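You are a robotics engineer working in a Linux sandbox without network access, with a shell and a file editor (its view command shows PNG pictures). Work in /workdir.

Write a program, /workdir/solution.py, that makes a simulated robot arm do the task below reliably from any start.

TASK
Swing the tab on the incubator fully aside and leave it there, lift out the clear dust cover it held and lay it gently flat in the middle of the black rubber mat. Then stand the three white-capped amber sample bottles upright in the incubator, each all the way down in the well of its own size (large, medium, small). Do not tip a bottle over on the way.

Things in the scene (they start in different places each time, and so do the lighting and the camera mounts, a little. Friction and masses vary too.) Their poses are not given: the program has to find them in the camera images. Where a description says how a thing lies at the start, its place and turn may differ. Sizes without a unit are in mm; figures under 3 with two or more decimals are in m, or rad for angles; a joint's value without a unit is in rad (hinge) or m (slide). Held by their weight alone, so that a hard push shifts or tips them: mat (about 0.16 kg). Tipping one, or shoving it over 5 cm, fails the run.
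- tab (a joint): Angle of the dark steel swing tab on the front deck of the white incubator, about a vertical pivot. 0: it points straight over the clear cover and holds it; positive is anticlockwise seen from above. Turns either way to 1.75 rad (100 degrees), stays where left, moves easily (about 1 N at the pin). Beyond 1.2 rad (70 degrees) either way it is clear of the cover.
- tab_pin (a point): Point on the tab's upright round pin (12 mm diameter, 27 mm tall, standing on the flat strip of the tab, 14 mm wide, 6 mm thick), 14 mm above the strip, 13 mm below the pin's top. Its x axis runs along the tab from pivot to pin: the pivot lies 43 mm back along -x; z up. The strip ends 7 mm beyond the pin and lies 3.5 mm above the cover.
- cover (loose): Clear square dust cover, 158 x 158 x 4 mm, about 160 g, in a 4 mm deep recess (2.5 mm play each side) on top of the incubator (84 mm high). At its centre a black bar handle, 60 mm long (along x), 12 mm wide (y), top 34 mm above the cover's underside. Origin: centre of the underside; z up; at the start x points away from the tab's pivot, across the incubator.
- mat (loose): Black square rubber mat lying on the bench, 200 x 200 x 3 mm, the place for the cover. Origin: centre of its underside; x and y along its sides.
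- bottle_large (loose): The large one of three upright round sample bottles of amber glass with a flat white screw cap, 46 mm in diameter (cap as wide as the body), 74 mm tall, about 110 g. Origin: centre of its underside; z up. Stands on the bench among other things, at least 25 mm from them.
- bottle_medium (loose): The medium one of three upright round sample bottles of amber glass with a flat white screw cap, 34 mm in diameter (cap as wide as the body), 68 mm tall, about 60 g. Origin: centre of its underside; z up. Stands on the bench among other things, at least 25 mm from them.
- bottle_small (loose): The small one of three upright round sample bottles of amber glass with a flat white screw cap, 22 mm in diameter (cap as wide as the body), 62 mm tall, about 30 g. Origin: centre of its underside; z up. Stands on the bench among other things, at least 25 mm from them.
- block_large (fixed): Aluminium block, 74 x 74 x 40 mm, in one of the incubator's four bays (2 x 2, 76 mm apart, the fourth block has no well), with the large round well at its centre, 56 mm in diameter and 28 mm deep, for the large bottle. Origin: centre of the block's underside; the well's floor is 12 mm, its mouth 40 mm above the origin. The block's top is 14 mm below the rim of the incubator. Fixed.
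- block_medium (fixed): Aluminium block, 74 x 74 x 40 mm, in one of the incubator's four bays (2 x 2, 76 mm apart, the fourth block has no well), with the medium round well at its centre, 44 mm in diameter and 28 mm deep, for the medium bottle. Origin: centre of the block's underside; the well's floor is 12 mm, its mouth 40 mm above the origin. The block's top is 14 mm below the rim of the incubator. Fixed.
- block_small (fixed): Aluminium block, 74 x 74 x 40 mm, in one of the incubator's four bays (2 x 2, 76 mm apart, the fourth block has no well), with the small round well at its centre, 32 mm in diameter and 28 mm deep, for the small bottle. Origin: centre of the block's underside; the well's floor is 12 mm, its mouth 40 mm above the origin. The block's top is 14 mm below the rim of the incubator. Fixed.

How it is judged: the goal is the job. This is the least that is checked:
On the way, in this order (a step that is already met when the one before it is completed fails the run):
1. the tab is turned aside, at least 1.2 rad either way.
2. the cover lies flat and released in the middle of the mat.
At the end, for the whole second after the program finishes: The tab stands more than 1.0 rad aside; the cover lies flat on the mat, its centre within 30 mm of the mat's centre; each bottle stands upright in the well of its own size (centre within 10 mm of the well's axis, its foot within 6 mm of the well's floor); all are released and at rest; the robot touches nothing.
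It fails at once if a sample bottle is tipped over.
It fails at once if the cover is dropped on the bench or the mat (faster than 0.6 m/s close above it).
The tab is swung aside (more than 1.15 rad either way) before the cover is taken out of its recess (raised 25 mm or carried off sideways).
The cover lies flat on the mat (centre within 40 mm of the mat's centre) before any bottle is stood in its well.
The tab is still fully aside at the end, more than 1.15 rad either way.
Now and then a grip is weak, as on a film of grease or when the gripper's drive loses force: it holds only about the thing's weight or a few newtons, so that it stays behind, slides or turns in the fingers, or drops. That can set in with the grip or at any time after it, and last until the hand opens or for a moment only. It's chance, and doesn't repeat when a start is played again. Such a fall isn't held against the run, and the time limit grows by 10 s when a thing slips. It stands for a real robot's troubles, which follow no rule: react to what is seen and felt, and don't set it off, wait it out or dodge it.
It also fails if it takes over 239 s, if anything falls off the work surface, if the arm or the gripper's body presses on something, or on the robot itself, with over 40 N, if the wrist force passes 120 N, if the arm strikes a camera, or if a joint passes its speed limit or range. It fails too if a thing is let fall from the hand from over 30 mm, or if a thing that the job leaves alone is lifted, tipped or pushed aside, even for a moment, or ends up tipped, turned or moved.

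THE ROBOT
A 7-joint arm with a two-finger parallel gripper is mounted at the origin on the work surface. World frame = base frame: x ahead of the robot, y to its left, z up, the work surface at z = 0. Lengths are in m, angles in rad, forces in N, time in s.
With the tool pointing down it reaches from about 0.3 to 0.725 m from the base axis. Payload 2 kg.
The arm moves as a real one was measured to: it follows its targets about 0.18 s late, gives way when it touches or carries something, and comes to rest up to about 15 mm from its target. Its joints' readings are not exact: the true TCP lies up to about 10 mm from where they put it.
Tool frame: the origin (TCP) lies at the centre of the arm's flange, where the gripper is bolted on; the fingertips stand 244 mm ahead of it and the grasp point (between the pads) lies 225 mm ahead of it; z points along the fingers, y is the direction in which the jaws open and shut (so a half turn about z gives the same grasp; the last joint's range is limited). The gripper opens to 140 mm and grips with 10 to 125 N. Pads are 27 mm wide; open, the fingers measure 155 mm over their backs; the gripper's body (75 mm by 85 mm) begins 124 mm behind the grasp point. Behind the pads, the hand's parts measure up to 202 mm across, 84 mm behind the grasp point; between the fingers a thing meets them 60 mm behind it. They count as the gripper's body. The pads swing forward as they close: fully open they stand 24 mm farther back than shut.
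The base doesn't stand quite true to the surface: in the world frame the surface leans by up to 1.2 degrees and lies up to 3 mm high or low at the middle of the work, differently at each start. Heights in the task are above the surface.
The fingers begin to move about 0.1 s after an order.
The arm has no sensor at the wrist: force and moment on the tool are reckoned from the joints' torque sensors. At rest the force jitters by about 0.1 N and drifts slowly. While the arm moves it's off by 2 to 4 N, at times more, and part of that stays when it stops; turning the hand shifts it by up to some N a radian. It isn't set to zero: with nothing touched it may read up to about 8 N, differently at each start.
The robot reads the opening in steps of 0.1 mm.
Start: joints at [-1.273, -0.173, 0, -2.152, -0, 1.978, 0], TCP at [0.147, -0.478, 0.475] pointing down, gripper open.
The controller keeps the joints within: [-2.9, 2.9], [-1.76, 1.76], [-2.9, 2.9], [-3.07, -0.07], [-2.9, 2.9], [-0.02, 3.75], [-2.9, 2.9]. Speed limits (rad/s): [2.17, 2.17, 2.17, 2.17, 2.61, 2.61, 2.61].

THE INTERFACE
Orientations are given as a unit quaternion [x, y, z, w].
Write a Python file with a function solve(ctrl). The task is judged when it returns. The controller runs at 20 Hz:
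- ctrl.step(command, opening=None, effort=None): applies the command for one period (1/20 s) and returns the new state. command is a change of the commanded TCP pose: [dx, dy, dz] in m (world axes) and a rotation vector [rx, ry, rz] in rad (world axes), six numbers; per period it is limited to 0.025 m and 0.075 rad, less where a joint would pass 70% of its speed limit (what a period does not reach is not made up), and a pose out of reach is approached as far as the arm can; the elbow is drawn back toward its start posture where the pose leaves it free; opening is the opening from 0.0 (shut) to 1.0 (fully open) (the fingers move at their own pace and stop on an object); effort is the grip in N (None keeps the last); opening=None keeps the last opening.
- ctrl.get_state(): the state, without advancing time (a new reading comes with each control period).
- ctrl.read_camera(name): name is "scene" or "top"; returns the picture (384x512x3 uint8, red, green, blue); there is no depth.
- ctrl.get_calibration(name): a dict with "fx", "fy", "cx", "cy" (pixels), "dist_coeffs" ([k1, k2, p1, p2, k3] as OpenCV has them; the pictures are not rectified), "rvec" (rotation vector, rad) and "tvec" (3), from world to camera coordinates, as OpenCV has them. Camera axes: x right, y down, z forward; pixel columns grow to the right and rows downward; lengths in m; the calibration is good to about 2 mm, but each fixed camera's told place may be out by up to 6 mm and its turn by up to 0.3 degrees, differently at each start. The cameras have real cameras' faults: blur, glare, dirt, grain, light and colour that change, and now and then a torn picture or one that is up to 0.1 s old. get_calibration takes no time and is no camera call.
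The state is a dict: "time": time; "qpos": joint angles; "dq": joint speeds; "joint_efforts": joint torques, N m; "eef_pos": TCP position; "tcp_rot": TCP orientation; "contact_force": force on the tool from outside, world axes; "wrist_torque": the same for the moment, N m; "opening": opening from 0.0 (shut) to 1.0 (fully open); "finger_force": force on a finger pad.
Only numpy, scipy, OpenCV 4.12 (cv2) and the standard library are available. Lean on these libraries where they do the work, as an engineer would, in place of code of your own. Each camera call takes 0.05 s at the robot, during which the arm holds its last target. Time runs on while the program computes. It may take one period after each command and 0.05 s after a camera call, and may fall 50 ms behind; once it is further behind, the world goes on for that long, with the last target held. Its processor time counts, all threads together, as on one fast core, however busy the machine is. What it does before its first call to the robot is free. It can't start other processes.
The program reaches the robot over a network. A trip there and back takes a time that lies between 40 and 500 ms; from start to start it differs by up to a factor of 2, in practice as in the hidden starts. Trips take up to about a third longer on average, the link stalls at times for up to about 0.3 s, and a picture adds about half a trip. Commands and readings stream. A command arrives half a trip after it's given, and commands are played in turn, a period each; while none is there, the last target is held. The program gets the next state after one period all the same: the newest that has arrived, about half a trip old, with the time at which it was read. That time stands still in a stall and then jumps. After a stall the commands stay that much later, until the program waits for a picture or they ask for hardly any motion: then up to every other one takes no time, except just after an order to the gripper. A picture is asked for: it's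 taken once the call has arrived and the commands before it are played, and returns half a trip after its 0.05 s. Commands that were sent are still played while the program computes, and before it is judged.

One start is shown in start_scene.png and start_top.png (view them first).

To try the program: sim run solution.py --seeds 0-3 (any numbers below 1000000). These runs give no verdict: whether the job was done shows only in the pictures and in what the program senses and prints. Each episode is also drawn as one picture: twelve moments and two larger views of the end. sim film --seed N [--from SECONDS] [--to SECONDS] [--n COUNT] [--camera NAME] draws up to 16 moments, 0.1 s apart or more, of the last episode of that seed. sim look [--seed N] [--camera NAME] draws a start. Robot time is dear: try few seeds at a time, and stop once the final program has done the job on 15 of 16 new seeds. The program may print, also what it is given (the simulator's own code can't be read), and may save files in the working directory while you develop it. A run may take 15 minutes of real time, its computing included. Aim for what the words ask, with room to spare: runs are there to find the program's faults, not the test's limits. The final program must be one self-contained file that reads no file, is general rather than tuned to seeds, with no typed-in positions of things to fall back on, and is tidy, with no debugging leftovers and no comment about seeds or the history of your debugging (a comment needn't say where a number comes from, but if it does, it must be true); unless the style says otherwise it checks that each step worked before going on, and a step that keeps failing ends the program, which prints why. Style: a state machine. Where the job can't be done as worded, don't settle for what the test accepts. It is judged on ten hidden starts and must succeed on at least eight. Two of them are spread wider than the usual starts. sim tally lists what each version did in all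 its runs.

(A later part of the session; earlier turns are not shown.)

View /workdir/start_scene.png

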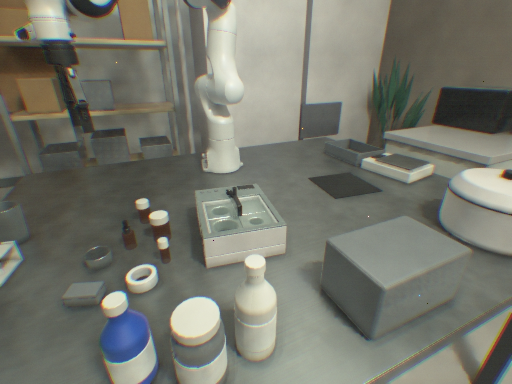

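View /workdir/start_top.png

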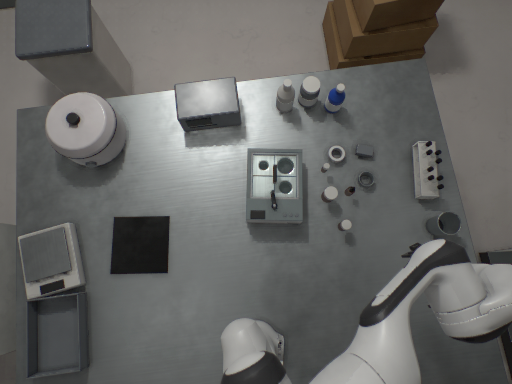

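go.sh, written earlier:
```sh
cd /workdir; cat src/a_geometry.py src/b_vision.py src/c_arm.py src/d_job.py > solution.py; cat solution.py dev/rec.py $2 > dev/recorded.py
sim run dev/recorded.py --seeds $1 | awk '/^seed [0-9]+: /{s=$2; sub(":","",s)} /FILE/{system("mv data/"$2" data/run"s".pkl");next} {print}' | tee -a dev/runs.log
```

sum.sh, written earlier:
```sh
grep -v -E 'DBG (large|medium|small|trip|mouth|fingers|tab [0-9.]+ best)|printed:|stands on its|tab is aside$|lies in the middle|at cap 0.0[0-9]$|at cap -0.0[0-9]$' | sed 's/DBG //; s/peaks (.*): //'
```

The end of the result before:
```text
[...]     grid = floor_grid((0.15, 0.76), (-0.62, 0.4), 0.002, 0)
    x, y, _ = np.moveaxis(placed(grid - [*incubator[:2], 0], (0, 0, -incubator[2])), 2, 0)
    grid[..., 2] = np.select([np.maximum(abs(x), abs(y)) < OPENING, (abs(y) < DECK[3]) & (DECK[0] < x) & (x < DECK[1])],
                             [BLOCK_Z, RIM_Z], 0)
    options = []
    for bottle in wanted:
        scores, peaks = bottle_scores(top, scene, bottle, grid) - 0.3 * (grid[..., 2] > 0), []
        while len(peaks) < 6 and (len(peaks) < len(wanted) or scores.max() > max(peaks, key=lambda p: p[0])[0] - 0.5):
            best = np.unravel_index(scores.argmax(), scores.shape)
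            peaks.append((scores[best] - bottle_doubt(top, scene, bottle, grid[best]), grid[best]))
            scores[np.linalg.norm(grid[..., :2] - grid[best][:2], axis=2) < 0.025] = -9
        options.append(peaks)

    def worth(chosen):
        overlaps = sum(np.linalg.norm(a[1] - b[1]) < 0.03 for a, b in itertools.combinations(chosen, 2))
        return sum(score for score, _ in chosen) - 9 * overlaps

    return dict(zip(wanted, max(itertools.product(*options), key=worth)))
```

```bash
cd /workdir/dev; cat rec.py; bash go.sh 100,104,106,39 | bash sum.sh; cp ../solution.py v4.py
```

```text

_solve = solve
def solve(ctrl):
    import pickle, os, time, traceback
    np.set_printoptions(precision=4, suppress=True, linewidth=200)
    log = []
    class W:
        def get_calibration(s, n):
            k = ctrl.get_calibration(n); log.append(('cal', n, k)); return k
        def get_state(s):
            k = ctrl.get_state(); log.append(('state', k)); return k
        def read_camera(s, n):
            k = ctrl.read_camera(n); log.append(('pic', n, k)); return k
        def step(s, c, o=None, e=None):
            k = ctrl.step(c, o, e); log.append(('step', np.array(c), o, e, k)); return k
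    try: _solve(W())
    except Exception: print(traceback.format_exc())
    f = 'r%d_%d.pkl' % (time.time() * 1000, os.getpid())
    pickle.dump(log, open('/workdir/data/' + f, 'wb')); print('FILE', f)
seed 100: ran (148.57 s, 6.72 s of it while the program computed)
  {'wrist_N': 8.9, 'joint_speed': 0.51}
    [ 14.3 s] touch 0.0030
    [ 23.3 s] tab 1.61 [-0.0016  0.0426  0.1016]
    [ 38.6 s] mat 0.0026
    [ 49.9 s] probe span 0.3 off 0.3 z 0.6
    [ 53.0 s] probe span 0.3 off 1.1 z 1.7
    [ 61.1 s] cover 0.30 [  3.  -6. -50.]
    [ 77.4 s] held [-0.0021 -0.1652 -1.7897 -1.0811  0.0019] 0.97
    [ 82.0 s] seat 2.0
    [105.8 s] held [-0.133  -0.2988 -0.2542 -1.9438  0.0048] 0.98
    [110.3 s] seat 1.3
    [133.8 s] held [ 0.116  -0.3583 -0.5067 -0.9771  0.0039] 0.92
    [138.4 s] seat 1.1
    [147.0 s] done: the tab is aside, the cover is on the mat and the bottles are in their wells
seed 104: ran (164.0 s, 6.99 s of it while the program computed)
  {'wrist_N': 10.28, 'joint_speed': 0.5}
    [ 15.6 s] touch 0.0030
    [ 25.7 s] tab 1.56 [0.0005 0.0396 0.1018]
    [ 41.5 s] mat 0.0050
    [ 51.9 s] probe span -2.6 off 1.5 z 1.0
    [ 55.4 s] probe span 0.3 off 3.3 z 1.5
    [ 64.3 s] cover 0.25 [ 6. -3. -0.]
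    [ 81.2 s] held [ 0.0465 -0.4985 -0.9392 -0.5719  0.0116] 0.92
    [ 86.1 s] seat 2.0
    [114.3 s] held [ 0.0546 -0.7793  1.6112 -0.2178  0.0012] 0.96
    [119.3 s] seat 1.4
    [137.7 s] the grip has gone weak: setting down and gripping afresh
    [148.1 s] held [-0.1749 -0.7559  0.968   1.9003  0.002 ] 0.92
    [153.1 s] seat 2.3
    [162.3 s] done: the tab is aside, the cover is on the mat and the bottles are in their wells
seed 106: ran (148.16 s, 6.75 s of it while the program computed)
  {'wrist_N': 12.56, 'joint_speed': 0.52}
    [ 14.0 s] touch 0.0045
    [ 23.1 s] tab 1.65 [-0.0036  0.0442  0.1013]
    [ 38.5 s] mat 0.0071
    [ 48.6 s] probe span -0.4 off -1.1 z 0.7
    [ 52.4 s] probe span 2.1 off 2.8 z 0.9
    [ 60.0 s] cover 0.26 [ 3. -6. -0.]
    [ 75.1 s] held [-0.1638 -0.6864  0.1797  1.8621 -0.0012] 0.93
    [ 79.6 s] seat 1.4
    [102.5 s] held [-0.2204 -0.3514  0.364  -0.3619 -0.0011] 0.93
    [107.0 s] seat 2.5
    [123.9 s] the grip has gone weak: setting down and gripping afresh
    [133.9 s] held [-0.1961 -0.2692  0.8338 -0.7627  0.0039] 0.98
    [138.6 s] seat 2.2
    [146.6 s] done: the tab is aside, the cover is on the mat and the bottles are in their wells
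seed 39: ran (149.05 s, 6.92 s of it while the program computed)
  {'wrist_N': 9.61, 'joint_speed': 0.51}
    [ 14.4 s] touch 0.0045
    [ 23.9 s] tab 1.67 [-0.0044  0.0456  0.1012]
    [ 39.1 s] mat 0.0017
    [ 48.6 s] probe span -0.4 off -3.8 z 1.4
    [ 51.9 s] probe span 1.7 off 3.0 z 1.2
    [ 59.9 s] cover 0.30 [ 3. -6. -0.]
    [ 78.1 s] held [ 0.3889 -0.0896 -2.4722 -1.5124  0.0212] 0.87
    [ 82.6 s] seat 0.0
    [106.7 s] held [ 0.2264 -0.2325  1.6655 -0.0463  0.0022] 0.88
    [111.6 s] seat 1.5
    [134.3 s] held [ 0.0882 -0.0374  1.7086 -1.9051 -0.0027] 0.96
    [138.8 s] seat 1.4
    [147.5 s] done: the tab is aside, the cover is on the mat and the bottles are in their wells
seed 39 drawn, picture: /workdir/pics/film_72_39.png
seed 100 drawn, picture: /workdir/pics/film_72_100.png
seed 104 drawn, picture: /workdir/pics/film_72_104.png
seed 106 drawn, picture: /workdir/pics/film_72_106.png
4 run
```

View /workdir/pics/film_72_104.png

```bash
cd /workdir/dev; python3 grips.py 100 104 106 39; cat grips.py
```

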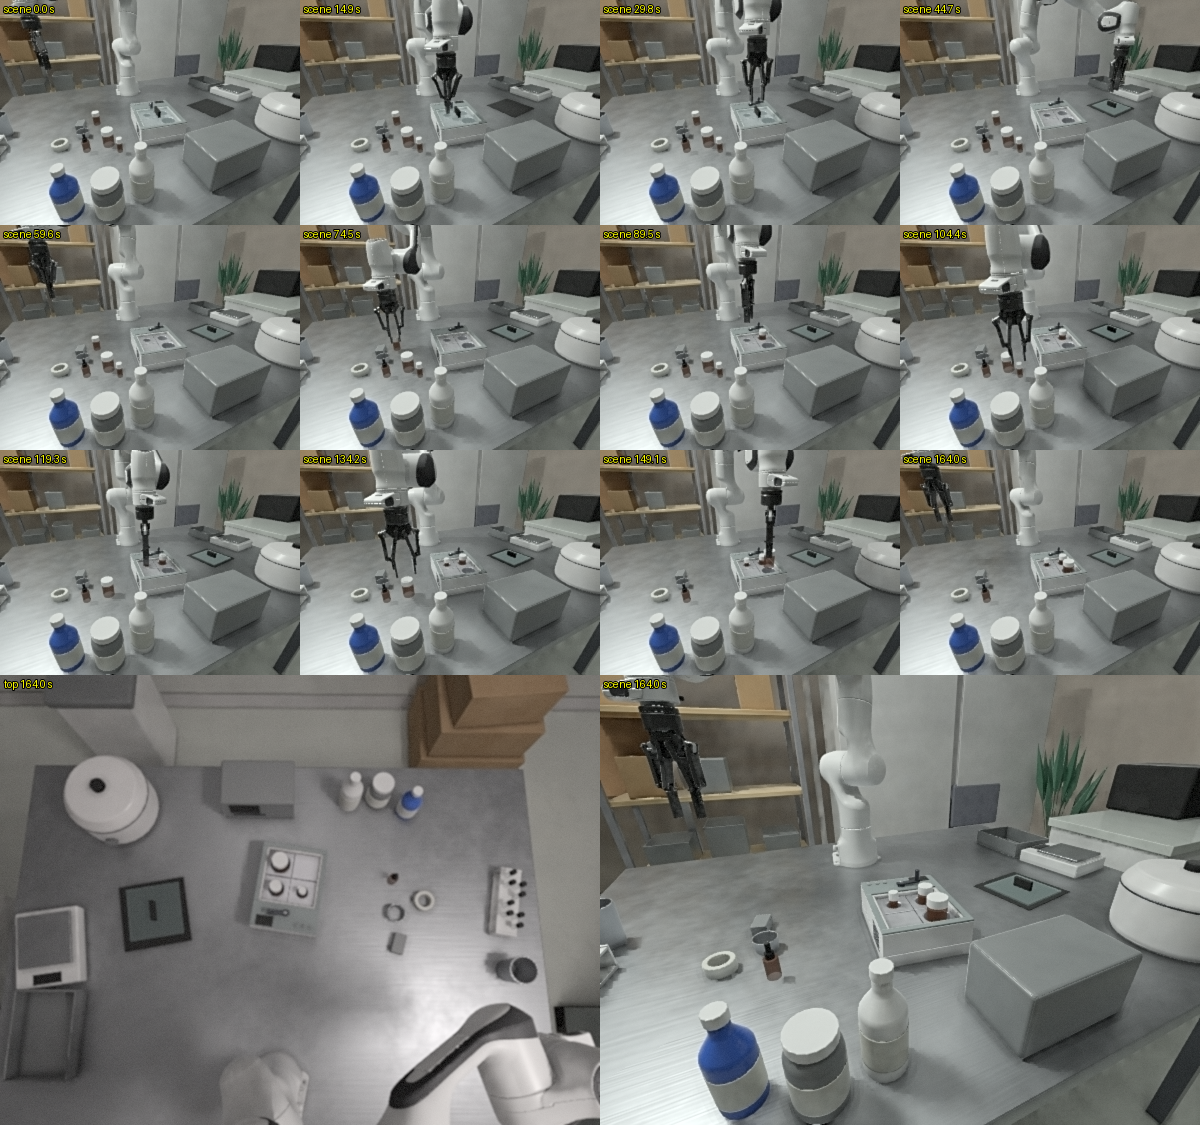

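```text
100 t19 ff 13-14 gap 11.0-11.0 | t30 ff 42-43 gap 10.1-10.1 | t70 ff 29-30 gap 32.2-32.2 | t98 ff 30-30 gap 20.1-20.1 | t126 ff 30-31 gap 44.3-44.3
104 t21 ff 13-14 gap 11.0-11.0 | t33 ff 41-42 gap 10.2-10.2 | t73 ff 29-30 gap 32.2-32.2 | t106 ff 30-30 gap 20.1-20.1 | t137 ff 9-9 gap 45.4-45.4 | t141 ff 30-31 gap 44.3-44.3
106 t18 ff 13-14 gap 11.0-11.0 | t30 ff 15-48 gap 9.6-11.3 | t69 ff 30-31 gap 44.3-44.3 | t95 ff 30-32 gap 32.2-32.2 | t123 ff 20-20 gap 20.6-20.7 | t127 ff 30-30 gap 20.1-20.1
39 t19 ff 13-14 gap 11.0-11.0 | t31 ff 42-43 gap 10.1-10.1 | t70 ff 30-31 gap 44.4-44.4 | t99 ff 30-30 gap 32.2-32.2 | t127 ff 30-30 gap 20.1-20.1
from common import *
import sys,itertools
for sd in sys.argv[1:]:
    log=[e for e in pickle.load(open('../data/run%s.pkl'%sd,'rb')) if e[0]=='step'];out=[]
    for k,g in itertools.groupby(log,lambda e:(e[2],e[3])):
        g=list(g)
        if k[0]==0 and k[1]!=20 and len(g)>26:
            ff=np.array([e[4]['finger_force'] for e in g[24:]]);gp=np.array([e[4]['opening']*140 for e in g[24:]]);out.append('t%.0f ff %.0f-%.0f gap %.1f-%.1f'%(g[0][4]['time'],ff.min(),ff.max(),gp.min(),gp.max()))
    print(sd,' | '.join(out))
```

```bash
cd /workdir/dev; cat lg.py; python3 lg.py 106 30 42 4; python3 grips.py 1 11 13 3 18 38 101 102 103 105 107
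```

```text
from common import *
import sys
log=pickle.load(open('../data/run%s.pkl'%sys.argv[1],'rb'));a,b=float(sys.argv[2]),float(sys.argv[3]);n=0
for e in log:
    if e[0]=='step' and a<=e[-1]['time']<=b:
        s=e[-1];n+=1
        if n%int(sys.argv[4])==0:
            R=Rot.from_quat(s['tcp_rot']).as_matrix();print('%.2f'%s['time'],(s['eef_pos']+.244*R[:,2]).round(4),s['contact_force'].round(1),'gap %.1f ff %.1f'%(s['opening']*140,s['finger_force']),e[1].round(4))
30.16 [ 0.6029 -0.0996  0.0943] [-1.5 -1.9  1.2] gap 35.1 ff 0.0 [-0.     -0.      0.     -0.0001  0.     -0.    ]
30.41 [ 0.6032 -0.0994  0.0947] [-1.5 -2.1  2.1] gap 10.1 ff 42.3 [-0.     -0.      0.     -0.0001  0.     -0.    ]
30.60 [ 0.6032 -0.0994  0.0947] [-1.3 -2.2  2.1] gap 10.1 ff 42.3 [-0.0004  0.0001  0.0046  0.0015  0.0102  0.0001]
30.79 [ 0.6032 -0.0994  0.0947] [-1.  -2.4  2.2] gap 10.1 ff 42.3 [-0.     -0.      0.0012 -0.0011  0.0002 -0.0004]
30.98 [ 0.6032 -0.0994  0.0947] [-1.1 -2.3  2.1] gap 10.1 ff 42.3 [-0.     -0.      0.0002 -0.0002  0.     -0.    ]
31.13 [ 0.6033 -0.0995  0.095 ] [-1.6 -2.5  0. ] gap 10.1 ff 42.2 [-0.0001  0.      0.0051 -0.0047  0.0008 -0.0021]
31.39 [ 0.6029 -0.0993  0.0991] [-2.  -3.5 -1.9] gap 10.1 ff 42.2 [-0.0002 -0.      0.0063 -0.0004 -0.     -0.0022]
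31.53 [ 0.6029 -0.0992  0.1022] [-2.7 -2.3 -0.3] gap 10.1 ff 42.2 [-0.0001 -0.0001  0.0026  0.     -0.     -0.0001]
31.79 [ 0.6026 -0.099   0.1132] [-1.9 -2.2 -3.3] gap 10.1 ff 42.2 [-0.0006  0.0026 -0.0003 -0.001  -0.0048  0.    ]
31.99 [ 0.603  -0.099   0.1342] [-1.7 -4.  -1.7] gap 10.1 ff 42.2 [-0.002   0.0056 -0.      0.0001 -0.0003 -0.0006]
32.18 [ 0.6023 -0.0989  0.1529] [-2.4 -2.6 -1.7] gap 10.1 ff 42.2 [-0.003   0.0082 -0.      0.0002 -0.0004 -0.0009]
32.38 [ 0.6027 -0.098   0.1613] [-2.7 -3.  -2.6] gap 11.1 ff 20.8 [-0.0037  0.0103 -0.      0.0004 -0.0005 -0.0011]
32.58 [ 0.599  -0.0867  0.1591] [-1.7 -2.8 -1.6] gap 9.6 ff 46.4 [-0.0043  0.0118  0.      0.0068 -0.     -0.003 ]
32.79 [ 0.5915 -0.0594  0.1577] [-1.4 -3.5 -1.6] gap 9.6 ff 46.4 [-0.0045  0.0125  0.      0.0004  0.0002 -0.0014]
32.98 [ 0.5807 -0.0232  0.1586] [-0.6 -2.8 -1.7] gap 9.6 ff 46.4 [-0.0046  0.0127  0.      0.0004  0.0003 -0.0015]
33.19 [0.5647 0.0234 0.1593] [-0.8 -2.8 -1.8] gap 9.6 ff 46.4 [-0.0014  0.0135  0.0003 -0.0007  0.0029 -0.0006]
33.33 [0.5529 0.0559 0.1594] [-1.9 -2.8 -1.6] gap 9.6 ff 46.4 [-0.0042  0.0116  0.0001 -0.0003  0.0009 -0.0013]
33.52 [0.5337 0.1069 0.1595] [-1.2 -2.6 -1.5] gap 9.6 ff 46.4 [-0.0036  0.01    0.      0.0003 -0.0003 -0.0011]
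33.80 [0.507  0.1777 0.1598] [-1.3 -3.1 -0.6] gap 9.6 ff 46.5 [-0.0028  0.0078  0.      0.0002 -0.0002 -0.0009]
33.98 [0.49   0.2203 0.1597] [-1.1 -2.3 -2.2] gap 9.6 ff 46.5 [-0.0017  0.0048  0.      0.0001 -0.0002 -0.0007]
34.18 [0.4711 0.2657 0.1601] [-3.  -1.4 -0.3] gap 9.6 ff 46.5 [-0.0002  0.0011  0.     -0.0001 -0.0001 -0.0006]
34.38 [0.458  0.3011 0.1603] [-2.5 -3.6 -1.5] gap 9.6 ff 46.5 [ 0.     -0.     -0.0032  0.      0.      0.0001]
34.58 [0.4478 0.3301 0.1599] [-2.5 -3.5 -2. ] gap 9.6 ff 46.5 [ 0.      0.     -0.0065  0.0001  0.      0.0001]
34.76 [0.4429 0.3451 0.1596] [-1.7 -2.  -0.9] gap 9.6 ff 46.5 [ 0.0001  0.     -0.0076  0.0001  0.      0.0001]
34.99 [0.4419 0.3493 0.1572] [-1.9 -2.8  0.1] gap 9.6 ff 46.5 [ 0.0001  0.     -0.0065  0.0001  0.      0.0001]
35.17 [0.4443 0.3486 0.1465] [-2.5 -4.2 -0.3] gap 9.6 ff 46.5 [ 0.      0.     -0.0032  0.      0.      0.0001]
35.39 [0.4449 0.3484 0.1153] [-2.4 -2.6  0.2] gap 9.6 ff 46.5 [-0.     -0.0002  0.0002  0.0036  0.003   0.0018]
35.60 [0.4446 0.3484 0.0822] [-0.9 -1.3 -2.3] gap 9.6 ff 46.5 [ 0.0001 -0.0003  0.0002  0.0021  0.0015  0.0049]
35.81 [0.4445 0.3486 0.0577] [-1.7 -2.6 -1.4] gap 9.6 ff 46.5 [-0.0002 -0.0002  0.0004  0.     -0.0003 -0.    ]
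36.01 [0.4447 0.3492 0.0498] [-2.7 -2.7 -2. ] gap 9.6 ff 46.5 [-0.0002 -0.0002  0.0003  0.0001 -0.0002 -0.    ]
36.15 [0.4451 0.3495 0.0499] [-2.3 -1.4 -2.6] gap 9.6 ff 46.5 [-0.0002 -0.0002  0.0003  0.0001 -0.0002 -0.    ]
36.41 [0.4453 0.3495 0.0498] [-2.4 -1.5 -2.2] gap 9.6 ff 46.5 [ 0.0017  0.0014 -0.0031 -0.0003  0.002   0.0001]
36.58 [0.4453 0.3495 0.0496] [-2.3 -1.9 -1.6] gap 9.6 ff 46.5 [ 0.      0.     -0.0012 -0.     -0.     -0.    ]
36.81 [0.4455 0.3496 0.05  ] [-1.3 -2.4  0. ] gap 9.6 ff 46.5 [ 0.      0.     -0.0017 -0.0002 -0.0002  0.    ]
36.98 [0.4456 0.3497 0.0503] [-2.2 -2.3 -0.2] gap 9.6 ff 46.5 [ 0.      0.     -0.0019 -0.0005 -0.0004 -0.0001]
37.21 [0.4458 0.3496 0.0496] [-2.2 -1.5 -0.2] gap 9.6 ff 46.5 [ 0.      0.     -0.0019 -0.0004 -0.0003 -0.0001]
37.38 [0.4457 0.3495 0.046 ] [-2.1 -1.8 -0.5] gap 9.6 ff 46.5 [ 0.      0.     -0.0016 -0.0001 -0.0001  0.0001]
37.58 [0.4455 0.3493 0.039 ] [-1.6 -2.9 -0.3] gap 9.6 ff 46.5 [ 0.     -0.     -0.0012  0.0003  0.0002  0.0002]
37.73 [0.4455 0.3493 0.033 ] [-2.3 -2.1 -0.7] gap 9.6 ff 46.5 [-0.      0.     -0.0005  0.0008  0.0006 -0.0005]
37.98 [0.4455 0.3495 0.0255] [-5.  -4.4  6.8] gap 9.6 ff 47.3 [-0.0001 -0.0001  0.0001  0.     -0.0001 -0.    ]
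38.21 [0.4454 0.3495 0.0252] [-5.9 -4.5  9. ] gap 9.7 ff 47.4 [-0.0001 -0.      0.0001  0.     -0.0001 -0.    ]
38.40 [0.4453 0.3495 0.0249] [-7.1 -5.1 11.3] gap 9.7 ff 47.7 [-0.0001 -0.      0.0001  0.     -0.     -0.    ]
38.58 [0.4453 0.3495 0.0248] [-7.6 -5.1 12.1] gap 9.7 ff 47.8 [-0.0019 -0.0014  0.0072 -0.0096  0.011   0.0003]
38.78 [0.4453 0.3495 0.0249] [-7.6 -4.9 11.9] gap 9.7 ff 47.7 [-0.     -0.      0.0013  0.0001  0.      0.    ]
38.97 [0.4453 0.3495 0.0249] [-7.2 -4.9 11.7] gap 9.7 ff 47.7 [-0.     -0.     -0.      0.0001 -0.0001 -0.    ]
39.15 [0.4453 0.3495 0.025 ] [-6.4 -4.3  8.2] gap 9.7 ff 47.4 [-0.     -0.     -0.      0.0001 -0.0001 -0.    ]
39.33 [0.4457 0.3496 0.0259] [-1.8 -2.4  0.5] gap 9.6 ff 46.7 [-0. -0. -0.  0. -0. -0.]
39.61 [0.4457 0.3493 0.0259] [-1.8 -2.9  0.9] gap 40.0 ff 0.0 [-0. -0. -0.  0. -0. -0.]
39.80 [0.4456 0.3494 0.0259] [-2.1 -3.4  1.4] gap 40.0 ff 0.0 [-0.     -0.      0.0011  0.0001  0.      0.    ]
39.97 [0.4456 0.3495 0.0259] [-2.1 -3.9  1.2] gap 40.0 ff 0.0 [-0.0001 -0.0001  0.0036  0.0002  0.0001  0.0001]
40.18 [0.4456 0.3495 0.0259] [-1.7 -4.1  1. ] gap 40.0 ff 0.0 [-0.0001 -0.0001  0.0052  0.0003  0.0002  0.0001]
40.41 [0.4455 0.3495 0.0259] [-1.8 -4.3  1.3] gap 40.0 ff 0.0 [-0.0001 -0.0001  0.006   0.0003  0.0002  0.0001]
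40.58 [0.4459 0.3497 0.029 ] [-1.2 -3.8  1.6] gap 40.0 ff 0.0 [-0.0001 -0.0001  0.006   0.0003  0.0001  0.0001]
40.78 [0.4467 0.3502 0.0436] [-3.1 -1.3 -0.3] gap 40.0 ff 0.0 [-0.0001 -0.0001  0.0052  0.0002  0.0001  0.0001]
40.97 [0.447  0.3505 0.0646] [-2.  -1.5  0.2] gap 40.0 ff 0.0 [-0.0001 -0.0001  0.0036  0.0001  0.0001  0.0001]
41.17 [0.4465 0.3502 0.091 ] [-1.8 -2.3 -0.7] gap 40.0 ff 0.0 [-0.     -0.      0.0011  0.      0.      0.    ]
41.41 [0.4458 0.3497 0.1186] [-2.3 -1.2  1. ] gap 40.0 ff 0.0 [ 0.002  -0.006  -0.0001  0.0008 -0.0012  0.0143]
41.51 [0.4455 0.3496 0.1261] [-2.1 -1.8 -0.5] gap 40.0 ff 0.0 [ 0.0035 -0.0123 -0.0001 -0.0003 -0.0018  0.0334]
41.73 [0.4448 0.3491 0.1396] [-1.  -2.1  0.3] gap 40.0 ff 0.0 [ 0.0043 -0.0153 -0.     -0.0089 -0.0058  0.0436]
41.99 [0.4454 0.3488 0.1504] [-0.5 -0.2  0.6] gap 26.0 ff 0.0 [ 0.004  -0.0141 -0.     -0.002  -0.0006  0.0384]
1 t18 ff 13-13 gap 11.1-11.1 | t29 ff 42-46 gap 10.2-10.2 | t52 ff 29-30 gap 32.3-32.3 | t75 ff 30-30 gap 20.1-20.1 | t96 ff 30-31 gap 44.3-44.3
11 t18 ff 13-14 gap 11.0-11.0 | t29 ff 41-42 gap 10.1-10.1 | t53 ff 30-30 gap 32.2-32.2 | t74 ff 30-30 gap 20.1-20.1 | t95 ff 30-32 gap 44.3-44.3
13 t18 ff 13-14 gap 11.0-11.0 | t29 ff 41-42 gap 10.2-10.2 | t52 ff 30-30 gap 20.0-20.0 | t73 ff 29-31 gap 32.2-32.2 | t96 ff 30-31 gap 44.2-44.2
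3 t19 ff 14-14 gap 11.0-11.0 | t30 ff 43-45 gap 10.1-10.1 | t66 ff 0-0 gap 0.0-0.0 | t83 ff 0-0 gap 0.0-0.0 | t101 ff 0-0 gap 0.0-0.0
18 t21 ff 14-14 gap 11.0-11.0 | t32 ff 41-42 gap 10.1-10.1 | t72 ff 30-30 gap 32.3-32.3 | t102 ff 30-31 gap 44.3-44.3 | t132 ff 30-32 gap 20.0-20.0
38 t21 ff 13-14 gap 11.0-11.0 | t33 ff 42-43 gap 10.1-10.1 | t73 ff 30-32 gap 32.2-32.2 | t103 ff 30-31 gap 44.3-44.3 | t132 ff 30-31 gap 20.0-20.0
101 t21 ff 13-14 gap 11.0-11.0 | t33 ff 14-47 gap 9.8-11.4 | t69 ff 29-32 gap 20.0-20.0 | t109 ff 29-30 gap 20.1-20.1 | t140 ff 29-30 gap 32.2-32.2 | t171 ff 27-30 gap 44.3-44.5
102 t19 ff 13-14 gap 11.0-11.0 | t32 ff 20-21 gap 11.1-11.1 | t71 ff 30-33 gap 20.1-20.1 | t110 ff 30-31 gap 20.1-20.1 | t141 ff 17-18 gap 45.0-45.0 | t171 ff 29-30 gap 32.2-32.2
103 t17 ff 13-14 gap 11.0-11.0 | t42 ff 42-43 gap 10.1-10.1 | t83 ff 29-31 gap 44.3-44.4 | t110 ff 17-30 gap 20.1-21.1 | t137 ff 29-30 gap 32.3-32.3
105 t19 ff 13-14 gap 11.0-11.0 | t31 ff 42-43 gap 10.1-10.1 | t70 ff 30-31 gap 44.3-44.3 | t98 ff 29-30 gap 32.3-32.3 | t126 ff 30-30 gap 20.1-20.1
107 t20 ff 13-13 gap 11.0-11.0 | t32 ff 42-43 gap 10.1-10.1 | t72 ff 30-30 gap 32.2-32.2 | t101 ff 5-9 gap 21.5-21.7 | t133 ff 30-30 gap 44.3-44.3
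```

```bash
cd /workdir/dev; cat > inject.py <<'E'

_lay = Job.lay_cover
_n = [0]
def lay_cover(self):
    _n[0] += 1
    arm = self.arm
    if _n[0] == 1:      # leave the cover askew on top of the incubator
        tip = np.r_[self.cover[:2] + [0.015, 0.03], RIM_Z + self.hang + 0.008]
        down = pointing_down(self.cover[2] + 0.2)
        self.travel(tip, down, self.hang); arm.rest(); arm.release(0.03); self.hang = None
        raise Failure("injected: left on the rim")
    if _n[0] == 2:      # lay it off centre
        true = self.survey["mat"]
        b = self.survey.blocks["mat"]; self.survey.x[b] += [0.025, -0.03, 0.3]
        try: return _lay(self)
        finally: self.survey.x[b] -= [0.025, -0.03, 0.3]
    return _lay(self)
Job.lay_cover = lay_cover
E
bash go.sh 110,111 dev/inject.py | bash sum.sh
```

```text
seed 110: ran (178.08 s, 7.39 s of it while the program computed)
  {'wrist_N': 11.59, 'joint_speed': 0.51}
    [ 14.6 s] touch 0.0048
    [ 24.2 s] tab 1.55 [0.0008 0.0377 0.1007]
    [ 36.5 s] lay_cover failed: injected: left on the rim
    [ 45.7 s] cover 0.03 [ 15. -21.  -0.]
    [ 45.7 s] cover at 0.77 [0.5398 0.0913 0.1292] 0.084
    [ 59.6 s] mat -0.0000
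    [ 69.2 s] probe span -1.7 off 3.4 z 0.8
    [ 72.5 s] probe span 1.8 off 3.4 z 0.9
    [ 82.0 s] cover 0.16 [ 18. -30. 300.]
    [ 82.0 s] cover at 0.29 [ 0.3963  0.1061 -0.6708] 0.069
    [ 82.0 s] the cover was felt to lie on the mat, though it is hard to see there
    [100.0 s] held [ 0.3907 -0.354   1.1869 -0.9705  0.0075] 0.94
    [104.8 s] seat 0.4
    [130.6 s] held [ 0.3941 -0.3499  0.4504  0.255   0.0228] 0.90
    [135.4 s] seat 0.1
    [161.6 s] held [-0.2196 -0.7879  1.1364 -1.2033  0.0078] 0.98
    [166.3 s] seat 1.0
    [176.4 s] done: the tab is aside, the cover is on the mat and the bottles are in their wells
seed 111: ran (203.57 s, 7.68 s of it while the program computed)
  {'wrist_N': 9.07, 'joint_speed': 0.49}
    [ 14.3 s] touch 0.0017
    [ 23.5 s] tab 1.61 [-0.0017  0.0397  0.1014]
    [ 35.3 s] lay_cover failed: injected: left on the rim
    [ 43.9 s] cover 0.01 [ 15. -15.  -0.]
    [ 43.9 s] cover at 0.67 [ 0.6275 -0.0583  0.2292] 0.084
    [ 59.1 s] mat 0.0020
    [ 69.9 s] probe span 0.5 off 2.0 z 0.7
    [ 73.2 s] probe span 1.1 off 1.6 z 1.5
    [ 82.3 s] cover 0.18 [ 24. -30. 300.]
    [ 82.3 s] cover at 0.67 [0.4063 0.318  0.4292] 0.0
    [ 98.0 s] mat -0.0016
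    [109.4 s] cover 0.30 [  3.  -3. -50.]
    [126.8 s] held [-0.7983 -0.3551  0.3186 -1.3544 -0.0004] 0.97
    [131.2 s] seat 0.2
    [157.8 s] held [-0.1112 -0.0538  0.5411 -1.0119 -0.0056] 0.93
    [162.4 s] seat 0.6
    [187.9 s] held [-0.3857 -0.5015  0.1558 -0.0774  0.0092] 0.89
    [192.5 s] seat 0.2
    [201.9 s] done: the tab is aside, the cover is on the mat and the bottles are in their wells
seed 110 drawn, picture: /workdir/pics/film_74_110.png
seed 111 drawn, picture: /workdir/pics/film_74_111.png
2 run
```

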